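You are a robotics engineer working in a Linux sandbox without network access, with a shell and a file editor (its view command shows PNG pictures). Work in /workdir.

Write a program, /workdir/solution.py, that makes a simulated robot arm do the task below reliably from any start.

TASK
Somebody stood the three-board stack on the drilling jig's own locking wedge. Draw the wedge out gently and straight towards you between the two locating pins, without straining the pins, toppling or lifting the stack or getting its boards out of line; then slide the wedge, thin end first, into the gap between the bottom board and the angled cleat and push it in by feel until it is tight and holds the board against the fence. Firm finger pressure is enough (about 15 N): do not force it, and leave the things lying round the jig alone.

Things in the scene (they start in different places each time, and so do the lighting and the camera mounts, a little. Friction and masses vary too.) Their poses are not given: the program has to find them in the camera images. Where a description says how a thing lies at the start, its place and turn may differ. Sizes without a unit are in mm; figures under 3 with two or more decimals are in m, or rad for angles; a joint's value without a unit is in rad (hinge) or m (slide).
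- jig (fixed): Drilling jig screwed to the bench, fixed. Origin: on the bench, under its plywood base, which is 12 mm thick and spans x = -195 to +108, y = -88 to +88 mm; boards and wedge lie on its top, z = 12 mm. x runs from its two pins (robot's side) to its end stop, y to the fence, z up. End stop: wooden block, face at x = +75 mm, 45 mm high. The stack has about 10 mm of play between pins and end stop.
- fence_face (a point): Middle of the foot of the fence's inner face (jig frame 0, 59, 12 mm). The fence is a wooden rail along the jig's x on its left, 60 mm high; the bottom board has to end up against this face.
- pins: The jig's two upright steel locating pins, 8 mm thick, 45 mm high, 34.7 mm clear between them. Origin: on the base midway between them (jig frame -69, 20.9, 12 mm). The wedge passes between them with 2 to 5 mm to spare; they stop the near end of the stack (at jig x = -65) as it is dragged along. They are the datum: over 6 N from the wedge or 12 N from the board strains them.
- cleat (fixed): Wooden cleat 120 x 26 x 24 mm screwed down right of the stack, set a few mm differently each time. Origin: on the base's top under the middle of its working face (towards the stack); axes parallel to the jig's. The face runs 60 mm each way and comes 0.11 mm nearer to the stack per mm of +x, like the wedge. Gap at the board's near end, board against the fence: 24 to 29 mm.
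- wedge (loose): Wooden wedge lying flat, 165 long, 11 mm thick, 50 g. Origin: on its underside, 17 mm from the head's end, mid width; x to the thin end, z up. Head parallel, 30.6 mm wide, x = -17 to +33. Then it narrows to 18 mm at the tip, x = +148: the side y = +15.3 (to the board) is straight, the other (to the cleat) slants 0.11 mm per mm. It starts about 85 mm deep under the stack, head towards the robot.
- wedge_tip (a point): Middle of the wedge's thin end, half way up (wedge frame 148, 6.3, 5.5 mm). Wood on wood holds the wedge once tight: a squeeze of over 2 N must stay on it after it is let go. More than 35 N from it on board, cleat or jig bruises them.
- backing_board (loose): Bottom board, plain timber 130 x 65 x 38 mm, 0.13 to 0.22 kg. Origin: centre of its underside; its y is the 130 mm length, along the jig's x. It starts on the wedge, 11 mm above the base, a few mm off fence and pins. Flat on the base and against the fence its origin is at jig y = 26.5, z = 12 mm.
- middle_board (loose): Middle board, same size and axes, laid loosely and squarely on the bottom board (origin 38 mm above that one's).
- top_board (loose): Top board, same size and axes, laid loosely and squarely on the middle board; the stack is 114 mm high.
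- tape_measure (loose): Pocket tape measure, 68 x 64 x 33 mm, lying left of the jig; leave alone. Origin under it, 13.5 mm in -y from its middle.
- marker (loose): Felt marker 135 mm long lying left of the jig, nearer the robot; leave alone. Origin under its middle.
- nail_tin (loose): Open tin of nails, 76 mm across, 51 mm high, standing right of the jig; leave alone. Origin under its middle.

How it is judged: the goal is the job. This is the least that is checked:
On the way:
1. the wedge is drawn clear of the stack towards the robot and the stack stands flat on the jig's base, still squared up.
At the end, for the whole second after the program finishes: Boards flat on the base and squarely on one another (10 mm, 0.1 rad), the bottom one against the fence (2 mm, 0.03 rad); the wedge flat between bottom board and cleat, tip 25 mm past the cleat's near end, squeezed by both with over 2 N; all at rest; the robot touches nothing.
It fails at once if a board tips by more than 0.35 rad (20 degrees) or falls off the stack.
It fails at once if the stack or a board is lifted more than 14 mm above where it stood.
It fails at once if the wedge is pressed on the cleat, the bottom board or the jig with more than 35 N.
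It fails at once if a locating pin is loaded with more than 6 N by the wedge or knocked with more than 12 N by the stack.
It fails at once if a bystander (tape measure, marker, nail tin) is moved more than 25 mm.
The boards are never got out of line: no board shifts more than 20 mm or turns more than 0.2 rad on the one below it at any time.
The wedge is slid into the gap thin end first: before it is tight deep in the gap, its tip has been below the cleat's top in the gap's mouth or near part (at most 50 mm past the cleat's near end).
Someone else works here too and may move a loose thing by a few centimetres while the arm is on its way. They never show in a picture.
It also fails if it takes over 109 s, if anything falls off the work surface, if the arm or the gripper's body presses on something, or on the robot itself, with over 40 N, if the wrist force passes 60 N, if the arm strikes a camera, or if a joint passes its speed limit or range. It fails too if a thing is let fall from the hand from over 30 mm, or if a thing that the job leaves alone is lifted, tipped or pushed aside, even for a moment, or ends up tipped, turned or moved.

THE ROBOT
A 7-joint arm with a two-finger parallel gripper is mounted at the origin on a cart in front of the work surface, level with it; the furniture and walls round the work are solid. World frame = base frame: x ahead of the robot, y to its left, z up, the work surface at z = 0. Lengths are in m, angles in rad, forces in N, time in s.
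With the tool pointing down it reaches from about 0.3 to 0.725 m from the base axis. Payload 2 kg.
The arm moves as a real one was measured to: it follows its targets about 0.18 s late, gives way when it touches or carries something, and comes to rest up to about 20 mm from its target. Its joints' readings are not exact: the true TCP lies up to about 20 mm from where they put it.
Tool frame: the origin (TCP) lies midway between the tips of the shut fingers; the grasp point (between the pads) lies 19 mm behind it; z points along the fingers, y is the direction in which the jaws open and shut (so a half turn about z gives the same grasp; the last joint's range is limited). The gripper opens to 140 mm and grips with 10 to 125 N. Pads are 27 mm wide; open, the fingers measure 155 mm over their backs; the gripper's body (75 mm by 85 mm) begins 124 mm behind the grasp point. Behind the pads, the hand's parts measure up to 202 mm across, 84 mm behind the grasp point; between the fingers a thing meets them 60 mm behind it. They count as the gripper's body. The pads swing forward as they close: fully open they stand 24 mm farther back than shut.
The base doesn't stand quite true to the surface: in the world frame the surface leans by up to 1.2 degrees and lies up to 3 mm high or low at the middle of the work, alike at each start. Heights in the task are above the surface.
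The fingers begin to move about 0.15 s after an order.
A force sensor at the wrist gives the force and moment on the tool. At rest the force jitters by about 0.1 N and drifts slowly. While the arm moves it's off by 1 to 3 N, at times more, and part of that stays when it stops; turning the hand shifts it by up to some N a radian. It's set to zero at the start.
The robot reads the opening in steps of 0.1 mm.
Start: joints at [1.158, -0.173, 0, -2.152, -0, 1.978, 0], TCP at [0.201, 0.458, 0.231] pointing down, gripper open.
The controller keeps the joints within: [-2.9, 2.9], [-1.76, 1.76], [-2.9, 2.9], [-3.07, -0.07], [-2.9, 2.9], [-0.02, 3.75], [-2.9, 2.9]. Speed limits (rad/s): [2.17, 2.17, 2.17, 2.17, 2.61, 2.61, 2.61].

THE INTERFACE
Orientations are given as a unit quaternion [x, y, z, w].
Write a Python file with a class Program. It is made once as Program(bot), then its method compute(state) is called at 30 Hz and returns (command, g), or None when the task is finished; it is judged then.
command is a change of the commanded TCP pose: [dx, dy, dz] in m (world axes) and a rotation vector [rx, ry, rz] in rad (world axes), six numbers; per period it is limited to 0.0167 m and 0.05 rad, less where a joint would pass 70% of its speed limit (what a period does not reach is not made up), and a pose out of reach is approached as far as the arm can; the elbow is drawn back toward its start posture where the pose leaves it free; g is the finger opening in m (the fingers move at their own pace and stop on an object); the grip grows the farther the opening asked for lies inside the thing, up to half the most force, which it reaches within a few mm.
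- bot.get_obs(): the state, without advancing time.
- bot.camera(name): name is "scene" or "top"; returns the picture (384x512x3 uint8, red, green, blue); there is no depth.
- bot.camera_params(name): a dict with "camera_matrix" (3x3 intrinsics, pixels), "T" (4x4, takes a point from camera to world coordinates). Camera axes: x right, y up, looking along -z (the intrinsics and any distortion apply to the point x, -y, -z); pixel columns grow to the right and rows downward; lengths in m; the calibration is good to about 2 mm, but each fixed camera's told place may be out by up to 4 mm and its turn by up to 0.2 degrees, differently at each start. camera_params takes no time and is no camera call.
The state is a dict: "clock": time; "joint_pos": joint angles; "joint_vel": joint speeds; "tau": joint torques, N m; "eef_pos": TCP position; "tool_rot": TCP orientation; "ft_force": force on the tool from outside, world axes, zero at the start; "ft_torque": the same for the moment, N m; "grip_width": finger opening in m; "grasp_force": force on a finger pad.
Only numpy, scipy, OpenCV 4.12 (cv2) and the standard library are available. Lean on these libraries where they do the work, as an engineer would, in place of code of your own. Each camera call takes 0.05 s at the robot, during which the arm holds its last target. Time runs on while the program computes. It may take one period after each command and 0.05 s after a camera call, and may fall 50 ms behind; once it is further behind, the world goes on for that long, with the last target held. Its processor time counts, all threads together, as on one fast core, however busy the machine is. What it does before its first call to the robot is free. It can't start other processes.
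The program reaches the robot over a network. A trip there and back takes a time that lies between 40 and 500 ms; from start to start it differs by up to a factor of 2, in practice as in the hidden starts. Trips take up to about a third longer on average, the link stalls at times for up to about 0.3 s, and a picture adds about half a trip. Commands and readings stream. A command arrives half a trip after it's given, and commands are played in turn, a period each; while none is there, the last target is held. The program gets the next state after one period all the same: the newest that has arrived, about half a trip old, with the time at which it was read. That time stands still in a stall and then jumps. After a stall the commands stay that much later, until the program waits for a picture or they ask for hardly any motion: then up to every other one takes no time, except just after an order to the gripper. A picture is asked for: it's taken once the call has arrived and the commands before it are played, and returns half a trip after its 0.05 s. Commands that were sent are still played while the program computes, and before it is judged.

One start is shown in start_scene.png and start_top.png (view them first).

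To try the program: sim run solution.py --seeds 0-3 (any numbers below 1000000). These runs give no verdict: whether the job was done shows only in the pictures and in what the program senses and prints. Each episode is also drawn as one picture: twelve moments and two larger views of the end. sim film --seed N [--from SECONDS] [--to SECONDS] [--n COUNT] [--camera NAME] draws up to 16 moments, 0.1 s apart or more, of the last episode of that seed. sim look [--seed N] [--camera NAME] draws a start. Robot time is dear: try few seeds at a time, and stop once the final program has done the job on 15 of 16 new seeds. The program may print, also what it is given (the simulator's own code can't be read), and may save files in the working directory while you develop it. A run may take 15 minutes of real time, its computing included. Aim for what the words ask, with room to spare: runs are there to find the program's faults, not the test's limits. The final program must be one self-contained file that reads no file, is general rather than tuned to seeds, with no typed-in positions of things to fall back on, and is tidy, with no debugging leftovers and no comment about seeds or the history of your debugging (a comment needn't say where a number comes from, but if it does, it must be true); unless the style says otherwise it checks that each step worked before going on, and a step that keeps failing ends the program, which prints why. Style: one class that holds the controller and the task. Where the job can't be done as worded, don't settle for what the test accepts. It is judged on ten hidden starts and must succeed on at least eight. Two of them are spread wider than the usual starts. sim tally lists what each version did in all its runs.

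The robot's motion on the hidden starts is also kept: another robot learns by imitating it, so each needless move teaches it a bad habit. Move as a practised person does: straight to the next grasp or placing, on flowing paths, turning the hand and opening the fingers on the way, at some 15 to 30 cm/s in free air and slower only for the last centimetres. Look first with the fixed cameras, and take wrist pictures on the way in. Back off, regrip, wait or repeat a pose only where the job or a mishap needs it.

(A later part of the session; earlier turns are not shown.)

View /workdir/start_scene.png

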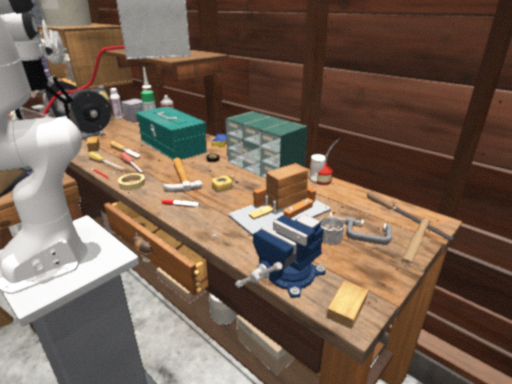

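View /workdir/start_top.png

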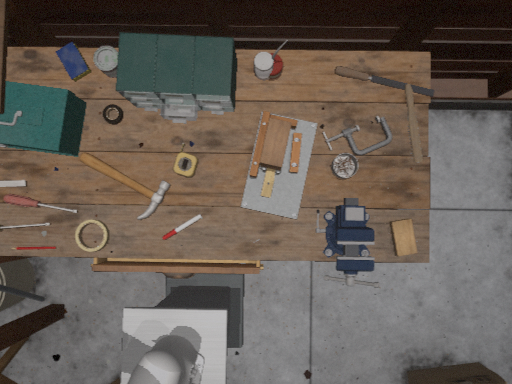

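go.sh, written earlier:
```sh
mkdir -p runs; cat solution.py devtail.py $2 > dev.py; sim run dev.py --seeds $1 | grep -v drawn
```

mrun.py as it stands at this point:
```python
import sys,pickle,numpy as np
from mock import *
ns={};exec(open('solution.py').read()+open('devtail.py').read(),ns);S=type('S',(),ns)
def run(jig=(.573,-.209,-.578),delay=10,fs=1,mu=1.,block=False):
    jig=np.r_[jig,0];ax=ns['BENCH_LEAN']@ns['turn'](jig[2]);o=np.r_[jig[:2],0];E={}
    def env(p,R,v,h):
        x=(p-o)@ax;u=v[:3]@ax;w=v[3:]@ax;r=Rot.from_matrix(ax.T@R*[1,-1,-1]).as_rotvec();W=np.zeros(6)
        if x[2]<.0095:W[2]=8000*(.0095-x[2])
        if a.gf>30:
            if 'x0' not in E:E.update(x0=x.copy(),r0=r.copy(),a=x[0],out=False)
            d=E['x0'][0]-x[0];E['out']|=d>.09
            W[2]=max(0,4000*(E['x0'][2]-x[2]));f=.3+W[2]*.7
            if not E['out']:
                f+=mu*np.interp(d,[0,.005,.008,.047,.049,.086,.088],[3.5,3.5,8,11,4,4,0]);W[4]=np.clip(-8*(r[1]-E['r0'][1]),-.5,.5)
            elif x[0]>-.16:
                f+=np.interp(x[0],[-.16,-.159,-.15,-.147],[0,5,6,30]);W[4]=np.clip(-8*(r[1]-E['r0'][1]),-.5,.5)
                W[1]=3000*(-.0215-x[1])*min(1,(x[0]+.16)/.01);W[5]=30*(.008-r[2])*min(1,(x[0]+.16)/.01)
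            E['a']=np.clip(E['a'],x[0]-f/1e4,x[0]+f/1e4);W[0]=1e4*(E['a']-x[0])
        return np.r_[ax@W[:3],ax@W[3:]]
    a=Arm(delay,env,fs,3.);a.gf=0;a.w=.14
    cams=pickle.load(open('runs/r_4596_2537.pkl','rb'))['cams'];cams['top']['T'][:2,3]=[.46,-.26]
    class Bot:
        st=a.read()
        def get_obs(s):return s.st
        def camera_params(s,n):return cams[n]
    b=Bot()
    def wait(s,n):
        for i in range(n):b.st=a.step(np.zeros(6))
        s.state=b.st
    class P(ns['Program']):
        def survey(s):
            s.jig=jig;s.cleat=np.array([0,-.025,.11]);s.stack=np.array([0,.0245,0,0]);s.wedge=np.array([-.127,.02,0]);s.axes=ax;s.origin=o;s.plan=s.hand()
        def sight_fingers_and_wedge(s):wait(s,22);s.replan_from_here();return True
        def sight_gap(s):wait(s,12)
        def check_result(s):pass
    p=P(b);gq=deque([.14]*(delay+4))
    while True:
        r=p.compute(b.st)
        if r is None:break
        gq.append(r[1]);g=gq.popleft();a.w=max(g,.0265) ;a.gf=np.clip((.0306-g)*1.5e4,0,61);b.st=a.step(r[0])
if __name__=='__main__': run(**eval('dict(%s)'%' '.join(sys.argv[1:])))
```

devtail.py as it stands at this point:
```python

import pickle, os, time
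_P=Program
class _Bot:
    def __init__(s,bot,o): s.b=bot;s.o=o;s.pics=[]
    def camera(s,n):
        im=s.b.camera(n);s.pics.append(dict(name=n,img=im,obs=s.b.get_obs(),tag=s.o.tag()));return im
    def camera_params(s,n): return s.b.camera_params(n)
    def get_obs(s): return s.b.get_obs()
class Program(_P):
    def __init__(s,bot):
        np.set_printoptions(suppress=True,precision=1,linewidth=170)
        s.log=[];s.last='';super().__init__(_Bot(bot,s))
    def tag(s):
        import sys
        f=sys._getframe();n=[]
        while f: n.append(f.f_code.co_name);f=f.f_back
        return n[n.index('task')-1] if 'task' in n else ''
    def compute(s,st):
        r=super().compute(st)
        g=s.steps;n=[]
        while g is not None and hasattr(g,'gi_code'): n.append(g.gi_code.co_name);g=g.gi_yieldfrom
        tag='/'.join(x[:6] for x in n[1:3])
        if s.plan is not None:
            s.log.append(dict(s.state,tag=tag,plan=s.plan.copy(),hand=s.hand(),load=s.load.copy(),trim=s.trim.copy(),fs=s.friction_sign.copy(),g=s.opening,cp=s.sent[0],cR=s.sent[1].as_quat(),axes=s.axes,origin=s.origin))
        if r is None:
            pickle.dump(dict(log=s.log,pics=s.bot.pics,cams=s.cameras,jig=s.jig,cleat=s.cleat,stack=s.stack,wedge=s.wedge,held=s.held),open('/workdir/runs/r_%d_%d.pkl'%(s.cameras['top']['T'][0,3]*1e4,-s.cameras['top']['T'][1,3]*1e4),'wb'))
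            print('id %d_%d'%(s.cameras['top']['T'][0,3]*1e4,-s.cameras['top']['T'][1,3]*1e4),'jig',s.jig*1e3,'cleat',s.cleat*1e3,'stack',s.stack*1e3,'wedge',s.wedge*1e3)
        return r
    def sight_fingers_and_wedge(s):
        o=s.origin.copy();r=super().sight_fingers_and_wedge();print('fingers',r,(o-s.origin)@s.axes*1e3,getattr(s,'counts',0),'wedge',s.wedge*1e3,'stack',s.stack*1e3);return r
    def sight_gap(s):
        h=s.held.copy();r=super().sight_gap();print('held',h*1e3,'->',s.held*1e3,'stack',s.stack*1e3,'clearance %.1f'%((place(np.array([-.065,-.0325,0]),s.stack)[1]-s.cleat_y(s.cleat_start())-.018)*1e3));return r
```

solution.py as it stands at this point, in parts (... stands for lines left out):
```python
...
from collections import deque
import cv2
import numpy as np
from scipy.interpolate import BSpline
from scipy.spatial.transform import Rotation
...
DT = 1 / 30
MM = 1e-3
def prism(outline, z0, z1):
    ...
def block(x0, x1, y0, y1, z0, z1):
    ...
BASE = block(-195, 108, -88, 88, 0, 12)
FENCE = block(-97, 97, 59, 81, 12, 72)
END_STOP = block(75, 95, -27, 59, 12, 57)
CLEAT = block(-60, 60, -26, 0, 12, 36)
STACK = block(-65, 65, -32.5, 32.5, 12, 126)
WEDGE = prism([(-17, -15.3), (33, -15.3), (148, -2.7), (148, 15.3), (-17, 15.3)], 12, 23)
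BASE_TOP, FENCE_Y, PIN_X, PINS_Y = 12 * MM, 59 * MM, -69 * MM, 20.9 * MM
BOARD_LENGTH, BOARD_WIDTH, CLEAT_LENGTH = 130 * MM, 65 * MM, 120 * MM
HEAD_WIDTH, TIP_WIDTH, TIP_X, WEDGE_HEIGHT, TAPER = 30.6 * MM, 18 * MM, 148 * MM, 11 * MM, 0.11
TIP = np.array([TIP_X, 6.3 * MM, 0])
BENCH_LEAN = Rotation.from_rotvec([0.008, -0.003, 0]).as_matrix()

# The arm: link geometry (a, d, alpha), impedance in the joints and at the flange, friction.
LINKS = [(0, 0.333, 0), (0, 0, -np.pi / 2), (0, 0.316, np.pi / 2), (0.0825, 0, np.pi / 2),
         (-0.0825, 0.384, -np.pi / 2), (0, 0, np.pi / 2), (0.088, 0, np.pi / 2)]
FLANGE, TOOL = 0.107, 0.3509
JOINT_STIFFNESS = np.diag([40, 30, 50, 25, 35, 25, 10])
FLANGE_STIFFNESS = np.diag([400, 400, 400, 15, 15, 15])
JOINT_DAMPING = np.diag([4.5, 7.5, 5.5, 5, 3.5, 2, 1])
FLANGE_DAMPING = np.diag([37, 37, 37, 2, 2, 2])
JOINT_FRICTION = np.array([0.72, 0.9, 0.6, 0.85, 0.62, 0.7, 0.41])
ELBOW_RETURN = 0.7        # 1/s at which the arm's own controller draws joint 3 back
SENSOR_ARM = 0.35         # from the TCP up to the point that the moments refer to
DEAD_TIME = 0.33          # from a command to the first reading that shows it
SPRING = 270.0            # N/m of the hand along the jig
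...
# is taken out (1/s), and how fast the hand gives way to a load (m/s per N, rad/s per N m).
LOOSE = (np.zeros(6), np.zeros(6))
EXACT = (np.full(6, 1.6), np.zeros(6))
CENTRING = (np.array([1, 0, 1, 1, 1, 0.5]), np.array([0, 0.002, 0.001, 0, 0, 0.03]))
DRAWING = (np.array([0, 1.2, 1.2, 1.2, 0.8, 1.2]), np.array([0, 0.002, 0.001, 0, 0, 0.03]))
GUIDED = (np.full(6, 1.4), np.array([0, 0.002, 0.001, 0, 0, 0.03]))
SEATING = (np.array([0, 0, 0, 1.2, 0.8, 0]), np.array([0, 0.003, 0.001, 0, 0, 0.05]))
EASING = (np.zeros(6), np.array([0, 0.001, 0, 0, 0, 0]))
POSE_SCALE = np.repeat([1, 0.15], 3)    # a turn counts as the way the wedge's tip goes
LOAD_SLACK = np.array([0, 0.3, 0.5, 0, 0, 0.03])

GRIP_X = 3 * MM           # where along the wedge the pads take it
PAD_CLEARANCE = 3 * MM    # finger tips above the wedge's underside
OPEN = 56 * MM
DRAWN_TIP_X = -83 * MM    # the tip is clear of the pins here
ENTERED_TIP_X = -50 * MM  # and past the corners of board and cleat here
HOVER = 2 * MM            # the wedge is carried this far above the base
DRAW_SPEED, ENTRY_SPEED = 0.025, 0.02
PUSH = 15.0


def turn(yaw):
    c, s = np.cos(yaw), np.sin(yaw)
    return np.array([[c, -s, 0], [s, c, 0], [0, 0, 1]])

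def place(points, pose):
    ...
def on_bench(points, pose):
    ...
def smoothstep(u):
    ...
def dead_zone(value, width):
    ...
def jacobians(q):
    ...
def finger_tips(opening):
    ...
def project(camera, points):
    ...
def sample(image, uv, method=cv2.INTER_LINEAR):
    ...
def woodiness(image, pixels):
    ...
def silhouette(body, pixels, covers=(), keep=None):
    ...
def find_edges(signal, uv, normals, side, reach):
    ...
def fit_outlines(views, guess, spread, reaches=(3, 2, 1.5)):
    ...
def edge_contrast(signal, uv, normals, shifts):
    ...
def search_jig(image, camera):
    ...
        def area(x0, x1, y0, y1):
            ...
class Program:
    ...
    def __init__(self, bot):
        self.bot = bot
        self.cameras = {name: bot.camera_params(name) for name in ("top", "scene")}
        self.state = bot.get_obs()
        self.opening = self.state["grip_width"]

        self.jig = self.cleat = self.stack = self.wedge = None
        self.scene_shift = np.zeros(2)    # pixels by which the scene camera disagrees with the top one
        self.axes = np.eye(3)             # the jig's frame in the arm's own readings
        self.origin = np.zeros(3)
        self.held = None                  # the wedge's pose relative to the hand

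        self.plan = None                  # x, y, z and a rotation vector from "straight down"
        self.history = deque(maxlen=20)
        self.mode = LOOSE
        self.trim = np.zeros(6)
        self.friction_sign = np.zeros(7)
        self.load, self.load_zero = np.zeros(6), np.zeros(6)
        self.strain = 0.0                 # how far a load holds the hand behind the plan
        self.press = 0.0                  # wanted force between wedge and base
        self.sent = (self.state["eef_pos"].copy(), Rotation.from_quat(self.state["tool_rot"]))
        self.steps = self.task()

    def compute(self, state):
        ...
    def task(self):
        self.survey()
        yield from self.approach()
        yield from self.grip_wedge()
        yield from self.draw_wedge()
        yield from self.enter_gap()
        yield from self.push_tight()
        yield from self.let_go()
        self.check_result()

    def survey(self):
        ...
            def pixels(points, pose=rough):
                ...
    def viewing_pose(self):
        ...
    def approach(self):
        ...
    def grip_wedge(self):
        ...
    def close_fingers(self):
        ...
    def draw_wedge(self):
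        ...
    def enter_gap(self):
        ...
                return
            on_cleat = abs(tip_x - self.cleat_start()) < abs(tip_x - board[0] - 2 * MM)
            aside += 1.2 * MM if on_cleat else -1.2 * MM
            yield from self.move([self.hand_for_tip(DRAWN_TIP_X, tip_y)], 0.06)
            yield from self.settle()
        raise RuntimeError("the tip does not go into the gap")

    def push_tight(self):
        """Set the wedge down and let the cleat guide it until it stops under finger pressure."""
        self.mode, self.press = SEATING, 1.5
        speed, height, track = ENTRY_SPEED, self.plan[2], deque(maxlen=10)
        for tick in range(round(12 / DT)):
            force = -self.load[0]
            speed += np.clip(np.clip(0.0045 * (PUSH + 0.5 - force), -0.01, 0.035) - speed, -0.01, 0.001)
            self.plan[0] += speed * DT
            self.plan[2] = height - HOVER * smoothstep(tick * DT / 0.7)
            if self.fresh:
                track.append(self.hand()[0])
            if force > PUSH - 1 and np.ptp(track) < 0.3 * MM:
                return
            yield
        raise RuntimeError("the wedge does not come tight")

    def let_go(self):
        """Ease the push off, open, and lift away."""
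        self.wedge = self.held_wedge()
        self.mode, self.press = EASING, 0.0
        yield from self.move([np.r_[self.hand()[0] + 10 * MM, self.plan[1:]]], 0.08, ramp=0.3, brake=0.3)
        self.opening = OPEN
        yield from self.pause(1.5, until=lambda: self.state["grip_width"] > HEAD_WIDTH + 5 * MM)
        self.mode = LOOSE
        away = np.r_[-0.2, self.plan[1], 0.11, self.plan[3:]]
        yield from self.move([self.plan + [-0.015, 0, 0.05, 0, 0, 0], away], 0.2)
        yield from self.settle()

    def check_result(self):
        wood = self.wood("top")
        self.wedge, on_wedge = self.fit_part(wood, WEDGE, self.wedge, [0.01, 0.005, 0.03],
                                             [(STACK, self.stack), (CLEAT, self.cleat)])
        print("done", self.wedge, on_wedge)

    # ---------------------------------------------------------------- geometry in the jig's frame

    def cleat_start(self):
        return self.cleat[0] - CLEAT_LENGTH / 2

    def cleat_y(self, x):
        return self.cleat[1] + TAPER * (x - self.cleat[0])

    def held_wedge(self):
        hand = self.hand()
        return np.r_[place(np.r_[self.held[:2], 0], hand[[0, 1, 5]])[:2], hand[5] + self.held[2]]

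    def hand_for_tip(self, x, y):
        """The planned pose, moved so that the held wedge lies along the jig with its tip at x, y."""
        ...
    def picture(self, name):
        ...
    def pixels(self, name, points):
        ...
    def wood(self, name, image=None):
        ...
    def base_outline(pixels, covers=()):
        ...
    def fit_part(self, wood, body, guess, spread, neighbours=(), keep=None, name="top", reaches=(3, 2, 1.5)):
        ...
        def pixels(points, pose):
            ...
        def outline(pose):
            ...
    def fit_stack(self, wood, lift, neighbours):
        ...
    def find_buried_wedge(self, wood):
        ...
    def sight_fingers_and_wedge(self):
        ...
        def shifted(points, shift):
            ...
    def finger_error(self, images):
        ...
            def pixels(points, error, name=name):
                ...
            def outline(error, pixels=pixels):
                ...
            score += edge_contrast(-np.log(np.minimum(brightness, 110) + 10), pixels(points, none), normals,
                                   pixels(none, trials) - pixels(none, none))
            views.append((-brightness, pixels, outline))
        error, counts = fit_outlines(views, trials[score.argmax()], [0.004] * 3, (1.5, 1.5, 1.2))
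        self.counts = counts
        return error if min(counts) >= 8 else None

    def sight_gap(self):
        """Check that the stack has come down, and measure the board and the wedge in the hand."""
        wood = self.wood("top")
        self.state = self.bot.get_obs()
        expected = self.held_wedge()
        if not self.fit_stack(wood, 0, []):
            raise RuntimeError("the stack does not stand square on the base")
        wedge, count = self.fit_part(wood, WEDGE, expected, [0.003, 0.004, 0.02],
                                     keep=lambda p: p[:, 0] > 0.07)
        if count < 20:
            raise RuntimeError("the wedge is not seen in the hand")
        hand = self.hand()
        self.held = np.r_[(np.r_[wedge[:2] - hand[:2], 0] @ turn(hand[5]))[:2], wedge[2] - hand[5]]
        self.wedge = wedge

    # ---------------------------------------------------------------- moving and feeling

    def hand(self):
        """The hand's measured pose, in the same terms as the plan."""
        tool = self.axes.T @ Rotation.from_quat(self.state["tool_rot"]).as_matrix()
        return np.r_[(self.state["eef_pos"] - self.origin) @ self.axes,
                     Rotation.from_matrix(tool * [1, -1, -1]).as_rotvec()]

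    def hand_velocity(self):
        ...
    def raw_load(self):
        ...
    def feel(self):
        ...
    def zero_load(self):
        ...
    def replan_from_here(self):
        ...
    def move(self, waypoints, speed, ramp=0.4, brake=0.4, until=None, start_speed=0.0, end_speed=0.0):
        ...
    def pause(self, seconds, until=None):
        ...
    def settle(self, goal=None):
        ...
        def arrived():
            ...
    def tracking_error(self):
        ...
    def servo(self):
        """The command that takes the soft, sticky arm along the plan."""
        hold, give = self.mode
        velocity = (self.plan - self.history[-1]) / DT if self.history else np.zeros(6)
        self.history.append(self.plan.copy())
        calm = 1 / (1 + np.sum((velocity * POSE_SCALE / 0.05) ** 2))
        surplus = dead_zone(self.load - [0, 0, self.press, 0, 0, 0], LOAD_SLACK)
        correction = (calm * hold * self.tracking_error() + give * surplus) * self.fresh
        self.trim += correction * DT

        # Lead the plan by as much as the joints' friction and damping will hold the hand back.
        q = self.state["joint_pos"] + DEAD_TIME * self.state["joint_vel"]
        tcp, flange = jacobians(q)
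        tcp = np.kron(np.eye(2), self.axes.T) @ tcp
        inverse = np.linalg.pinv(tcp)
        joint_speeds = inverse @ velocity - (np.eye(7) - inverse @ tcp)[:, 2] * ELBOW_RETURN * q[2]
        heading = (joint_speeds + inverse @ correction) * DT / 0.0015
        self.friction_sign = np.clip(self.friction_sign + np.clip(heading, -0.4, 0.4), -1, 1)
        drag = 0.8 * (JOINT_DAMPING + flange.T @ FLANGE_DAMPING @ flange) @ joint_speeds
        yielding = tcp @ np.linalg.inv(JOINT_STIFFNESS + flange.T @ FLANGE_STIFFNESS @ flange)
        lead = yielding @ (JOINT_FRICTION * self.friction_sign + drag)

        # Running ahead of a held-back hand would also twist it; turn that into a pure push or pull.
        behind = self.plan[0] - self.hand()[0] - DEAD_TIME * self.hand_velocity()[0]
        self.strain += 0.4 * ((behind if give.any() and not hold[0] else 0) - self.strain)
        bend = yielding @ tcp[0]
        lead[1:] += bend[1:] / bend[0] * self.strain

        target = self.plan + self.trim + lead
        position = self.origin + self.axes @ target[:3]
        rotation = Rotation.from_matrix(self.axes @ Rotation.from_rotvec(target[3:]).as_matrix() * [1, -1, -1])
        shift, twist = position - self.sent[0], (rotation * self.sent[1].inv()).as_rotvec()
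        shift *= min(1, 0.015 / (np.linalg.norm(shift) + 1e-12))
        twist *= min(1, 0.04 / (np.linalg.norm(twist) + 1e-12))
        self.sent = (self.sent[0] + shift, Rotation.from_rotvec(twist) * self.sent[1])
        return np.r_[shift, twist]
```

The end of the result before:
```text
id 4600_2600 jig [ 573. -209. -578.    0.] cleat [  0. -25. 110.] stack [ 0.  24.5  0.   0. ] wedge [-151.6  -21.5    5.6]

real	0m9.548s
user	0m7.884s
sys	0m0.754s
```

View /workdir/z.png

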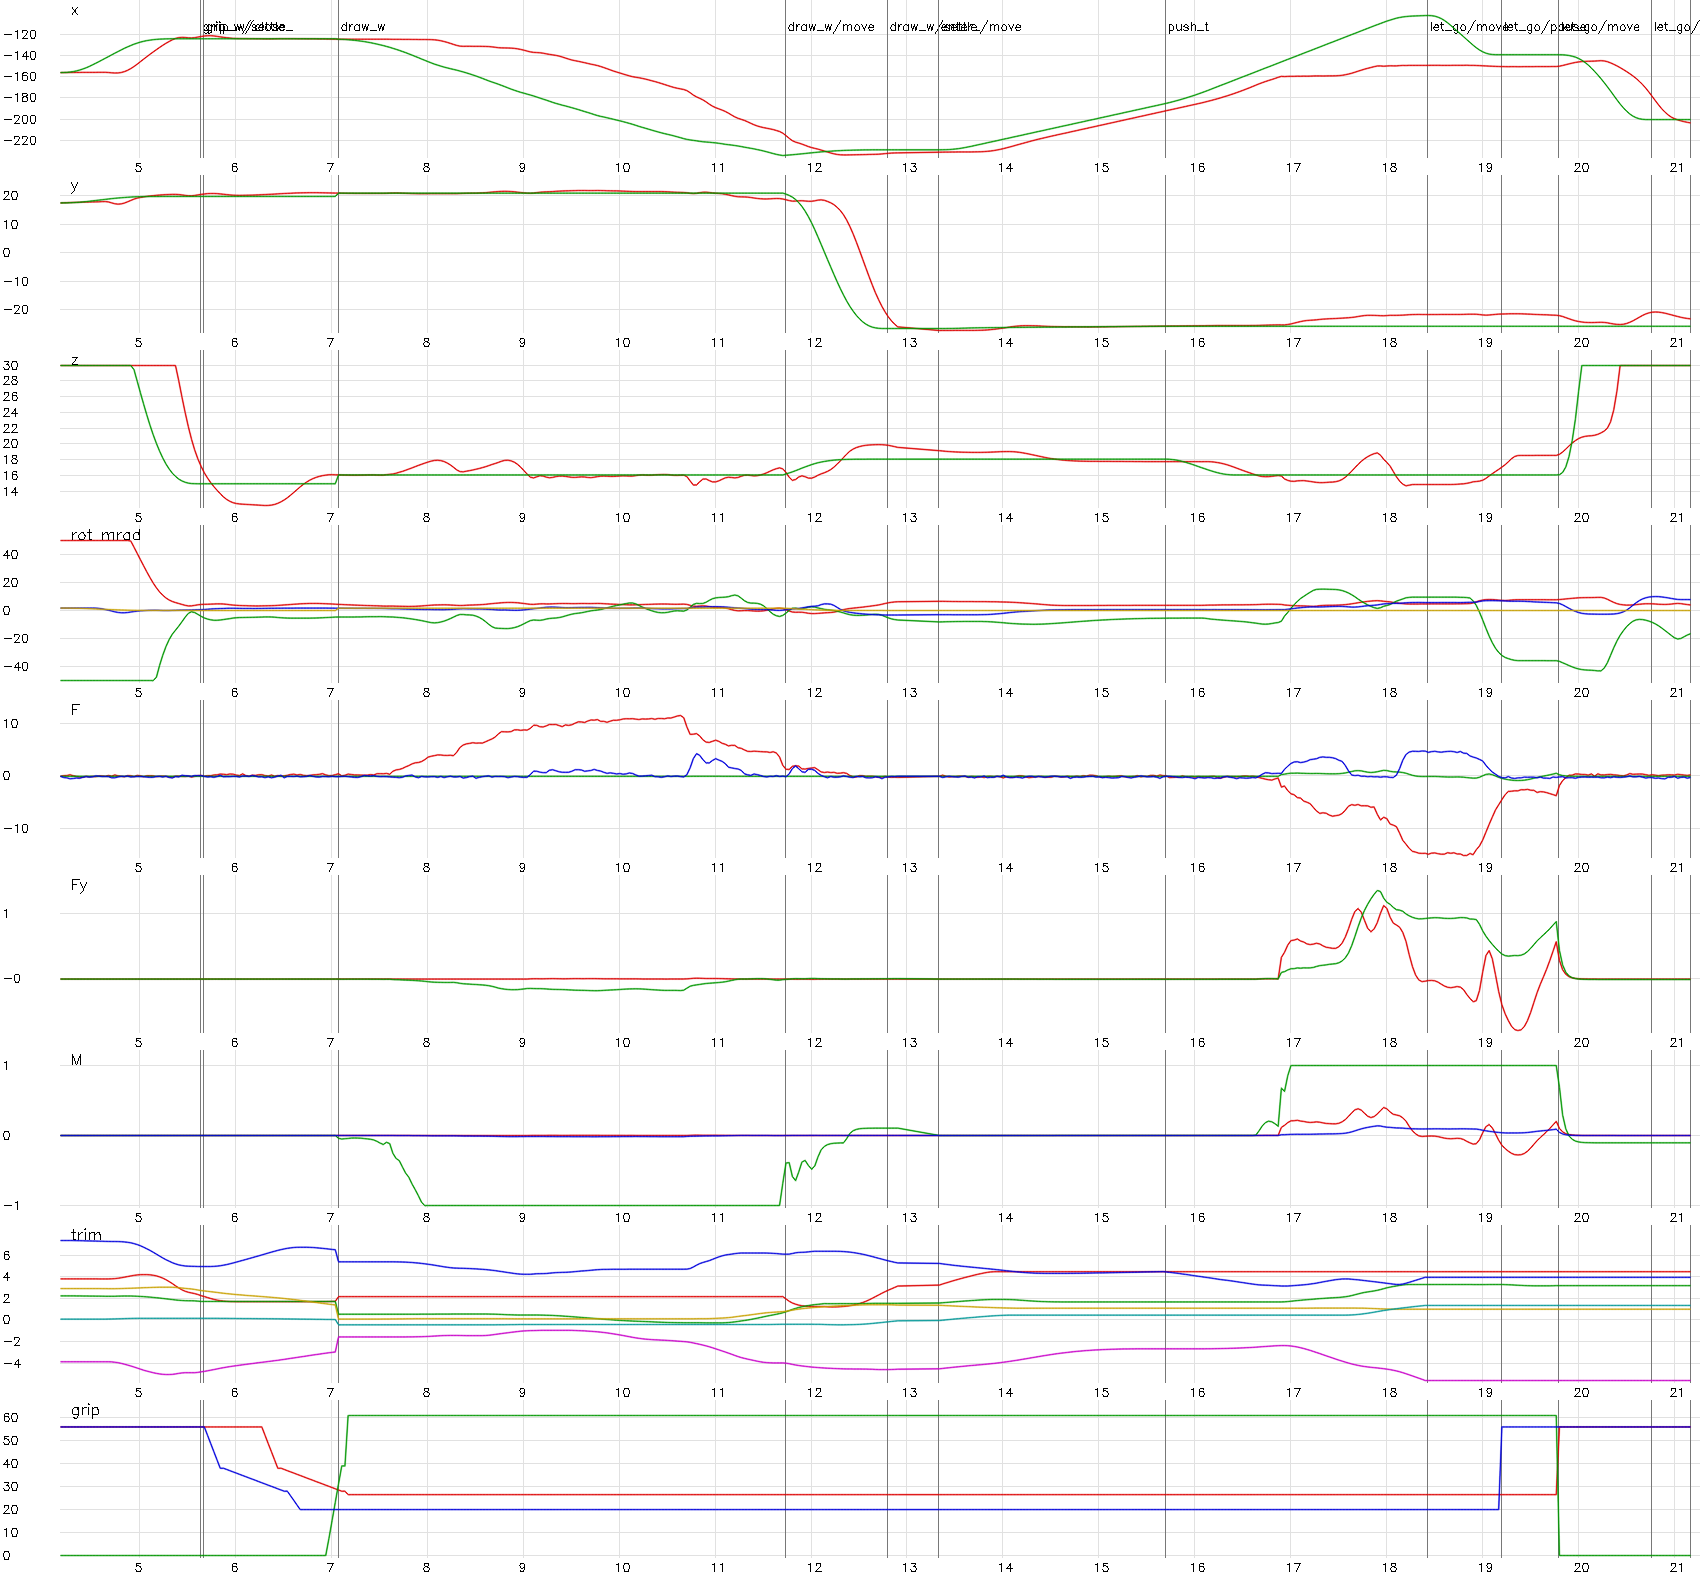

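```bash
cd /workdir; head -11 ed1.py > edlib.py; cat > ed2.py <<'E'
exec(open('edlib.py').read())
method('let_go','''
    def let_go(self):
        """Ease the push off, open, and lift away."""
        self.wedge = self.held_wedge()
        self.mode, self.press, self.strain = LOOSE, 0.0, 0.0
        self.friction_sign[:] = 0
        self.replan_from_here()
        loaded = self.target - self.plan
        for share in smoothstep(np.linspace(0, 1, 15)):
            self.trim = (1 - share) * loaded + share * self.unloaded_trim
            yield
        self.opening = OPEN
        yield from self.pause(1.5, until=lambda: self.state["grip_width"] > HEAD_WIDTH + 5 * MM)
        away = np.r_[-0.2, self.plan[1], 0.11, self.plan[3:]]
        yield from self.move([self.plan + [-0.015, 0, 0.05, 0, 0, 0], away], 0.2)
        yield from self.settle()
''')
rep("EASING = (np.zeros(6), np.array([0, 0.001, 0, 0, 0, 0]))\n","")
rep("""        self.mode, self.press = SEATING, 1.5
""","""        self.mode, self.press, self.unloaded_trim = SEATING, 1.5, self.trim.copy()
""")
rep("        target = self.plan + self.trim + lead","        self.target = self.plan + self.trim + lead")
rep("self.axes @ target[:3]","self.axes @ self.target[:3]");rep("from_rotvec(target[3:])","from_rotvec(self.target[3:])")
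rep("        self.trim = np.zeros(6)\n","        self.target = None                # the plan as commanded, with all corrections\n        self.trim, self.unloaded_trim = np.zeros(6), np.zeros(6)\n")
open('solution.py','w').write(s)
E
python ed2.py
cat > sweep.py <<'E'
import sys,os,pickle,numpy as np
os.environ['OPENBLAS_NUM_THREADS']='1'
from multiprocessing import Pool
np.set_printoptions(suppress=True,precision=1,linewidth=170)
CASES=[dict(jig=(.573,-.209,-.578),delay=11),dict(jig=(.658,-.229,-.22),delay=8,fs=.95),dict(jig=(.53,-.21,-.36),delay=9,fs=1.1),dict(jig=(.57,-.31,-.3),delay=13,mu=.6)]
def one(a):
    subs,case=a
    src=open('solution.py').read()
    for x,y in subs: assert x in src,x; src=src.replace(x,y)
    m=open('mrun.py').read().replace("open('solution.py').read()","SRC").replace("open('devtail.py').read()","open('devtail.py').read().replace('if r is None:','if False:')").replace("if __name__","    return p.log\nif __name__")
    g={'SRC':src,'__name__':'x'};exec(m,g);L=g['run'](**case);A=lambda k:np.array([l[k] for l in L]);tag=A('tag');h=A('hand')*1e3;ld=A('load');t=A('clock')
    T=lambda s:np.char.startswith(tag,s)
    c=T('grip_w/close');d=tag=='draw_w';e=T('enter')&(h[:,0]>-215);p=T('push')&(h[:,0]>-160);lg=T('let_go')&(A('grasp_force')>20)
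    return [h[T('grip'),2].min()-15,h[c,2][-1]-15,np.abs(h[c,1]-20).max(),np.ptp(h[d,1]),np.ptp(h[d,2]),np.ptp(h[d,4]),np.abs((h[e,1]+.148*h[e,5])-(A('plan')[e,1]+.148*A('plan')[e,5])*1e3).max(),np.ptp(h[p,2]),-ld[:,0].min(),ld[p,2].max(),np.ptp(h[lg,4]),ld[lg,0][-1],t[-1]]
def sweep(V):
    print('zmin zend yerr | draw y z pitch | entry y | push z Fmax Fz | unload pitch F | T')
    with Pool(4) as P:
        for v in V:
            print(v);print(np.array(P.map(one,[(v,c) for c in CASES])))
if __name__=='__main__': sweep(eval(sys.argv[1]))
E
python sweep.py '[[],[("/ 0.05) ** 2","/ 0.02) ** 2")],[("drag = 0.8","drag = 1.0")],[("drag = 0.8","drag = 0.5")],[("0.08, brake=1.0","0.06, brake=1.2")]]'
```

```text
zmin zend yerr | draw y z pitch | entry y | push z Fmax Fz | unload pitch F | T
[]
[[-2.8  1.   1.4  3.3  3.2 23.7  0.3  4.6 16.3  5.1 45.8 -4.  21.5]
 [-2.1  0.5  0.7  0.6  5.  27.9  0.3  3.7 16.7  4.7 51.  -2.  21.3]
 [-1.4 -0.3  1.5  0.7  4.1 20.8  0.5  4.8 16.9  6.1 44.3 -3.  20.8]
 [-3.5  0.2  0.7  1.3  2.4 18.2  0.3  2.4 18.1  4.3 44.  -2.7 22.2]]
[('/ 0.05) ** 2', '/ 0.02) ** 2')]
[[-1.4  1.4  1.7  2.8  3.2 24.7  0.3  4.4 16.   4.9 43.1 -3.9 21.4]
 [ 0.2  0.8  0.9  0.6  4.5 27.6  0.4  3.6 16.   4.3 50.7 -1.5 21.5]
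 [-0.8 -0.4  0.9  0.9  4.3 23.3  0.6  4.8 16.6  5.7 41.2 -3.  20.8]
 [-2.4  0.3  0.9  1.3  2.1 21.7  0.1  2.8 17.6  4.  41.3 -3.1 22.1]]
[('drag = 0.8', 'drag = 1.0')]
[[-2.8  1.1  1.6  3.4  2.9 22.3  0.7  4.1 15.9  5.2 52.4 -2.9 21.5]
 [-1.6  0.   0.7  0.9  7.2 29.9  0.4  3.3 16.1  4.4 56.9 -0.6 21.3]
 [-2.4  1.   1.9  0.7  4.3 22.5  0.3  4.6 16.   5.8 53.1 -2.2 20.7]
 [-3.6  0.5  1.1  1.3  2.4 18.3  0.4  2.8 18.2  4.4 51.5 -2.3 22.1]]
[('drag = 0.8', 'drag = 0.5')]
[[-2.4 -0.2  1.3  3.8  3.4 20.8  0.2  4.7 16.6  5.2 36.4 -3.8 21.7]
 [-1.7  1.   0.6  0.6  3.7 26.7  0.2  3.7 16.4  4.4 40.1 -2.9 21.5]
 [-2.  -1.1  1.   1.   3.9 16.8  0.6  4.8 16.5  5.4 34.5 -3.5 21.1]
 [-3.1 -0.3  1.3  1.1  2.7 19.3  0.2  2.7 18.3  4.1 33.2 -3.  22.4]]
[('0.08, brake=1.0', '0.06, brake=1.2')]
[[-1.1 -1.1  1.   3.3  4.8 24.4  0.3  4.1 16.   5.  46.1 -3.6 21.8]
 [-0.5 -0.3  0.8  0.6  4.3 28.6  0.4  3.2 15.9  4.  51.  -1.4 21.8]
 [-0.8 -0.3  1.   1.   3.1 15.9  0.5  4.8 16.   5.8 45.2 -2.6 21.3]
 [-1.9 -0.4  1.1  1.2  3.  20.5  0.2  2.6 18.1  4.  43.6 -2.7 22.4]]
Traceback (most recent call last):
  File "/workdir/ed2.py", line 1, in <module>
    exec(open('edlib.py').read())
    ~~~~^^^^^^^^^^^^^^^^^^^^^^^^^
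  File "<string>", line 11
    rep("""JOINT_FRICTION = np.array([0.8, 0.95, 0.7, 0.8, 0.62, 0.7, 0.4])
        ^
SyntaxError: unterminated triple-quoted string literal (detected at line 11)
```

```bash
cd /workdir; head -10 ed1.py > edlib.py; python ed2.py; sed -i 's|/ 0.05) \*\* 2|/ 0.025) ** 2|; s/0.08, brake=1.0/0.07, brake=1.1/' solution.py
python sweep.py '[[],[("drag = 0.8","drag = 0.6")],[("- DEAD_TIME * self.hand_velocity()[0]","- 0.2 * self.hand_velocity()[0]")],[("- DEAD_TIME * self.hand_velocity()[0]","- 0.2 * velocity[0]")],[("- DEAD_TIME * self.hand_velocity()[0]","- 0.1 * self.hand_velocity()[0]- 0.15 * velocity[0]"),("SEATING, 1.5","SEATING, 2.0")]]'
```

```text
zmin zend yerr | draw y z pitch | entry y | push z Fmax Fz | unload pitch F | T
[]
[[-1.3 -1.2  1.1  3.5  5.2 24.7  0.2  4.5 15.7  5.   2.  -3.7 21.3]
 [-0.1 -0.1  0.8  0.6  5.6 28.9  0.4  3.5 16.5  4.2  2.3 -3.1 21.3]
 [-0.6 -0.6  0.7  1.1  3.9 21.2  0.6  4.9 16.9  6.   2.2 -5.2 20.6]
 [-2.   0.3  0.9  1.1  2.2 19.6  0.1  2.6 17.2  3.9  2.1 -3.7 21.9]]
[('drag = 0.8', 'drag = 0.6')]
[[-1.1 -1.1  1.3  3.2  4.3 23.4  0.2  4.2 15.7  4.6  2.2 -4.  21.4]
 [-0.2 -0.2  0.8  0.6  4.4 26.5  0.4  3.9 14.2  4.3  2.1 -3.8 21. ]
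 [-1.1 -1.1  0.3  1.   4.  19.9  0.7  4.9 17.   5.9  1.9 -4.8 20.8]
 [-1.9 -0.3  0.4  1.1  2.5 20.9  0.2  2.6 17.2  4.1  2.5 -4.1 22. ]]
[('- DEAD_TIME * self.hand_velocity()[0]', '- 0.2 * self.hand_velocity()[0]')]
[[-1.3 -1.1  1.1  3.4  5.2 25.1  0.2  3.  14.5  3.6  2.7 -3.5 21.4]
 [-0.1 -0.1  0.8  0.5  5.5 30.4  0.4  1.7 15.7  3.2  2.5 -3.5 21.7]
 [-0.6 -0.6  0.8  1.1  3.6 21.8  0.4  3.  14.3  4.5  2.5 -4.3 21. ]
 [-2.   0.3  0.9  1.1  2.5 22.7  0.2  3.4 15.5  3.6  3.  -3.8 22. ]]
[('- DEAD_TIME * self.hand_velocity()[0]', '- 0.2 * velocity[0]')]
[[-1.3 -1.1  1.1  3.4  6.4 39.2  0.2  1.9 14.4  3.9  2.3 -3.8 21.3]
 [-0.1 -0.1  0.8  0.6  6.3 38.7  0.3  0.8 16.7  3.5  2.2 -3.8 21.4]
 [-0.6 -0.6  0.8  1.   4.8 32.9  0.5  3.1 14.5  4.4  1.5 -5.2 20.9]
 [-2.   0.3  0.9  1.3  3.3 30.5  0.2  1.8 15.2  3.7  2.7 -4.2 22. ]]
[('- DEAD_TIME * self.hand_velocity()[0]', '- 0.1 * self.hand_velocity()[0]- 0.15 * velocity[0]'), ('SEATING, 1.5', 'SEATING, 2.0')]
[[-1.3 -1.1  1.1  3.   6.  32.8  0.2  1.2 14.6  4.3  2.4 -3.5 21.3]
 [-0.1 -0.1  0.8  0.5  6.1 35.5  0.2  0.9 16.6  3.9  2.2 -3.5 21.6]
 [-0.6 -0.6  0.7  1.   4.5 26.7  0.4  2.6 14.3  4.9  1.9 -3.9 20.9]
 [-2.   0.3  0.9  1.   3.  25.4  0.2  1.3 15.8  3.8  4.4 -4.9 21.8]]
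```

```bash
cd /workdir; cat > ed3.py <<'E'
exec(open('edlib.py').read())
rep("- DEAD_TIME * self.hand_velocity()[0]","- 0.17 * self.hand_velocity()[0] - 0.06 * velocity[0]")
rep("drag = 0.8","drag = 0.7")
method('push_tight','''
    def push_tight(self):
        """Set the wedge down and let the cleat guide it until it stops under finger pressure."""
        self.mode, self.press, self.unloaded_trim = SEATING, 1.5, self.trim.copy()
        speed, height, push, track = ENTRY_SPEED, self.plan[2], PUSH, deque(maxlen=10)
        for tick in range(round(12 / DT)):
            force = -self.load[0]
            speed += np.clip(np.clip(0.0045 * (push + 0.5 - force), -0.01, 0.035) - speed, -0.01, 0.001)
            self.plan[0] += speed * DT
            self.plan[2] = height - HOVER * smoothstep(tick * DT / 0.7)
            if self.fresh:
                track.append(self.hand()[0])
            if force > push - 1 and np.ptp(track) < 0.3 * MM:
                if push > PUSH or self.held_wedge()[0] > self.tight_x() - 7 * MM:
                    return
                push = FIRM_PUSH    # it has stopped short: the board is not yet at the fence
            yield
        raise RuntimeError("the wedge does not come tight")
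''')
rep("PUSH = 15.0","PUSH, FIRM_PUSH = 15.0, 18.0")
method('check_result','''
    def check_result(self):
        wood = self.wood("top")
        wedge, count = self.fit_part(wood, WEDGE, [self.wedge[0], TIGHT_Y, 0], [0.003, 0.004, 0.03],
                                     [(STACK, self.stack), (CLEAT, self.cleat)])
        if count < 15 or abs(wedge[1] - TIGHT_Y) > 2.5 * MM or wedge[0] < self.tight_x() - 15 * MM:
            raise RuntimeError("the wedge is not home in the gap")
        self.wedge = wedge
        if not self.fit_stack(wood, 0, [(WEDGE, wedge)]) or abs(self.stack[2]) > 0.04:
            raise RuntimeError("the stack is not square against the fence")
        print("The wedge is tight and holds the board against the fence.")
''')
rep("BENCH_LEAN =","TIGHT_Y = FENCE_Y - BOARD_WIDTH - HEAD_WIDTH / 2    # the wedge's y with the board at the fence\nBENCH_LEAN =")
rep("    def held_wedge(self):",'''    def tight_x(self):
        """The wedge's x when it fills the gap between the cleat and a board at the fence."""
        gap = FENCE_Y - BOARD_WIDTH - self.cleat_y(0)
        return (gap - TIP_WIDTH) / TAPER - TIP_X

    def held_wedge(self):''')
method('sight_gap','''
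    def sight_gap(self):
        """Check that the stack has come down, and measure the board and the wedge in the hand."""
        wood, wood_from_side = self.wood("top"), self.wood("scene")
        self.state = self.bot.get_obs()
        if not self.fit_stack(wood, 0, []):
            raise RuntimeError("the stack is out of line")
        side, count = self.fit_part(wood_from_side, STACK, self.stack + [0, 0, 0, 4 * MM], [0.005, 1e-6, 1e-6, 0.006],
                                    keep=lambda p: p[:, 2] > 0.09, name="scene")
        self.side = side, count
        if count > 15 and side[3] > 7 * MM:
            raise RuntimeError("the stack has not come down on the base")
        wedge, count = self.fit_part(wood, WEDGE, self.held_wedge(), [0.003, 0.004, 0.02],
                                     keep=lambda p: p[:, 0] > 0.07)
        if count < 20:
            raise RuntimeError("the wedge is not seen in the hand")
        hand = self.hand()
        self.held = np.r_[(np.r_[wedge[:2] - hand[:2], 0] @ turn(hand[5]))[:2], wedge[2] - hand[5]]
''')
open('solution.py','w').write(s)
s=open('devtail.py').read()
rep("'clearance %.1f'%","'side',getattr(s,'side',[0])[0]*1e3,getattr(s,'side',[0,0])[1],'clearance %.1f'%")
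s+='''    def let_go(s):
        print('depth vs expected %.1f, y %.1f yaw %.1f'%((s.held_wedge()[0]-s.tight_x())*1e3,s.held_wedge()[1]*1e3,s.held_wedge()[2]*1e3),'load',s.load*[1,1,1,10,10,10]);s.seat=s.hand();yield from super().let_go()
    def close_fingers(s):
        yield from super().close_fingers()
        c=[l for l in s.log if 'close' in l['tag'] and abs(l['load'][1])>.25 and l['grip_width']>.031]
        print('first contact: true-planned y %.1f'%(-np.sign(c[0]['load'][1])*(c[0]['grip_width']-.0306)*500-(c[0]['hand'][1]-s.wedge[1])*1e3) if c else 'centred','hand',(s.hand()-np.r_[s.wedge[:2],0,0,0,s.wedge[2]])*1e3)
'''
open('devtail.py','w').write(s)
open('pull.py','w').write('''
_Q=Program
class Program(_Q):
    def task(s):
        yield from _P.task(s)
        yield from s.pause(1)
        s.mode=EXACT
        yield from s.move([s.seat+[0,0,.03,0,0,0],s.seat+[0,0,.015,0,0,0],s.seat],.1,brake=1.2)
        yield from s.settle(s.seat);yield from s.pause(.3)
        yield from _P.close_fingers(s)
        s.mode=DRAWING;s.replan_from_here();x0=s.hand()[0];F=0
        for i in range(150):
            s.plan[0]-=.0008;F=max(F,s.load[0]);yield
            if s.hand()[0]<x0-.008:break
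        print('pull-out force %.1f'%F)
''')
E
python ed3.py; bash go.sh 2-5 pull.py
```

```text
seed 2: ran (29.39 s, 0.12 s of it while the program computed)
  peaks (forces smoothed over 0.04 s; joint_speed as a share of its limit): {'wrist_N': 14.21, 'joint_speed': 0.31}
  printed:
    fingers True [-7.9  4.2 -1. ] [11, 21] wedge [-128.7   20.9    4.5] stack [ 3.7 26.4  4.9 11. ]
    centred hand [ 2.4 -1.7 15.5  0.3  0.5 -7.2]
    held [-2.4  0.   0. ] -> [ -1.7   3.2 -11.9] stack [ 4.1 26.7  4.5  0. ] side [ 4.4 26.7  4.5  1.1] 44 clearance 5.6
    depth vs expected 11.3, y -22.8 yaw 3.0 load [-14.   -0.2   3.2  -0.8  44.4   0.5]
    The wedge is tight and holds the board against the fence.
    pull-out force 7.7
    id 4463_2720 jig [ 640.4 -257.4 -550.5    3.7] cleat [  0.5 -23.1 109.8] stack [ 4.2 27.3 13.6  0. ] wedge [-146.5  -20.5   -2.7]
seed 3: ran (29.59 s, 0.26 s of it while the program computed)
  peaks (forces smoothed over 0.04 s; joint_speed as a share of its limit): {'wrist_N': 14.73, 'joint_speed': 0.38}
  printed:
    fingers True [-7.3 -1.  -0.9] [8, 26] wedge [-125.2   19.4    6.6] stack [ 2.2 26.2  8.9 11. ]
    centred hand [ 3.6 -0.9 16.6  2.8 -2.5 -6. ]
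    held [-3.6  0.   0. ] -> [-3.4  2.1  0.1] stack [ 1.6 27.   1.5  0. ] side [ 3.2 27.   1.5 -2.2] 27 clearance 8.4
    depth vs expected 1.3, y -23.5 yaw 7.3 load [-14.1  -0.3   3.5  -1.   46.5   0.9]
    The wedge is tight and holds the board against the fence.
    pull-out force 5.9
    id 4618_2725 jig [ 531.1 -211.4 -359.6    2.6] cleat [ -1.7 -25.3 109.7] stack [ 1.7 27.9 -1.6  0. ] wedge [-136.8  -21.4    1.3]
seed 4: ran (31.37 s, 0.07 s of it while the program computed)
  peaks (forces smoothed over 0.04 s; joint_speed as a share of its limit): {'wrist_N': 16.23, 'joint_speed': 0.32}
  printed:
    fingers True [-13.7   2.5  -8.2] [9, 26] wedge [-123.4   20.1   -7.6] stack [  5.6  24.3 -43.   11. ]
    centred hand [ 2.6 -1.3 15.9  0.9 -1.2 -5. ]
    held [-2.6  0.   0. ] -> [ -1.9   3.6 -10.1] stack [ 1.1 25.3 16.7 -0. ] side [ 0.3 25.3 16.7  0.3] 46 clearance 6.8
    depth vs expected 1.3, y -23.5 yaw 4.6 load [-14.1   0.2   0.9   0.5  44.9   0.3]
    The wedge is tight and holds the board against the fence.
    pull-out force 7.4
    id 4637_2666 jig [ 639.4 -248.  -411.    -2.7] cleat [ -0.2 -26.5 109.6] stack [ 0.9 29.  -0.   0. ] wedge [-125.7  -21.6    4.5]
seed 5: ran (30.85 s, 0.05 s of it while the program computed)
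  peaks (forces smoothed over 0.04 s; joint_speed as a share of its limit): {'wrist_N': 17.79, 'joint_speed': 0.37}
  printed:
    fingers True [-8.7 -0.1 -7.8] [14, 21] wedge [-131.5   20.9    1.3] stack [ 3.5 27.4  5.9 11. ]
    centred hand [ 4.  -0.7 16.6  2.5 -2.3 -6.5]
    held [-4.  0.  0.] -> [ -4.1   2.8 -12.3] stack [ 0.4 27.9  1.8 -0. ] side [ 2.3 27.9  1.8 -1.6] 31 clearance 9.5
    depth vs expected 1.0, y -23.2 yaw -0.0 load [-14.1   0.1   2.1   0.3  46.7   0.4]
    The wedge is tight and holds the board against the fence.
    pull-out force 8.8
    id 4374_2664 jig [ 567.3 -141.6 -475.7   -1.1] cleat [ -1.9 -25.6 109.7] stack [ 0.4 28.4  5.6 -0. ] wedge [-134.5  -21.8    7.4]
4 run
```

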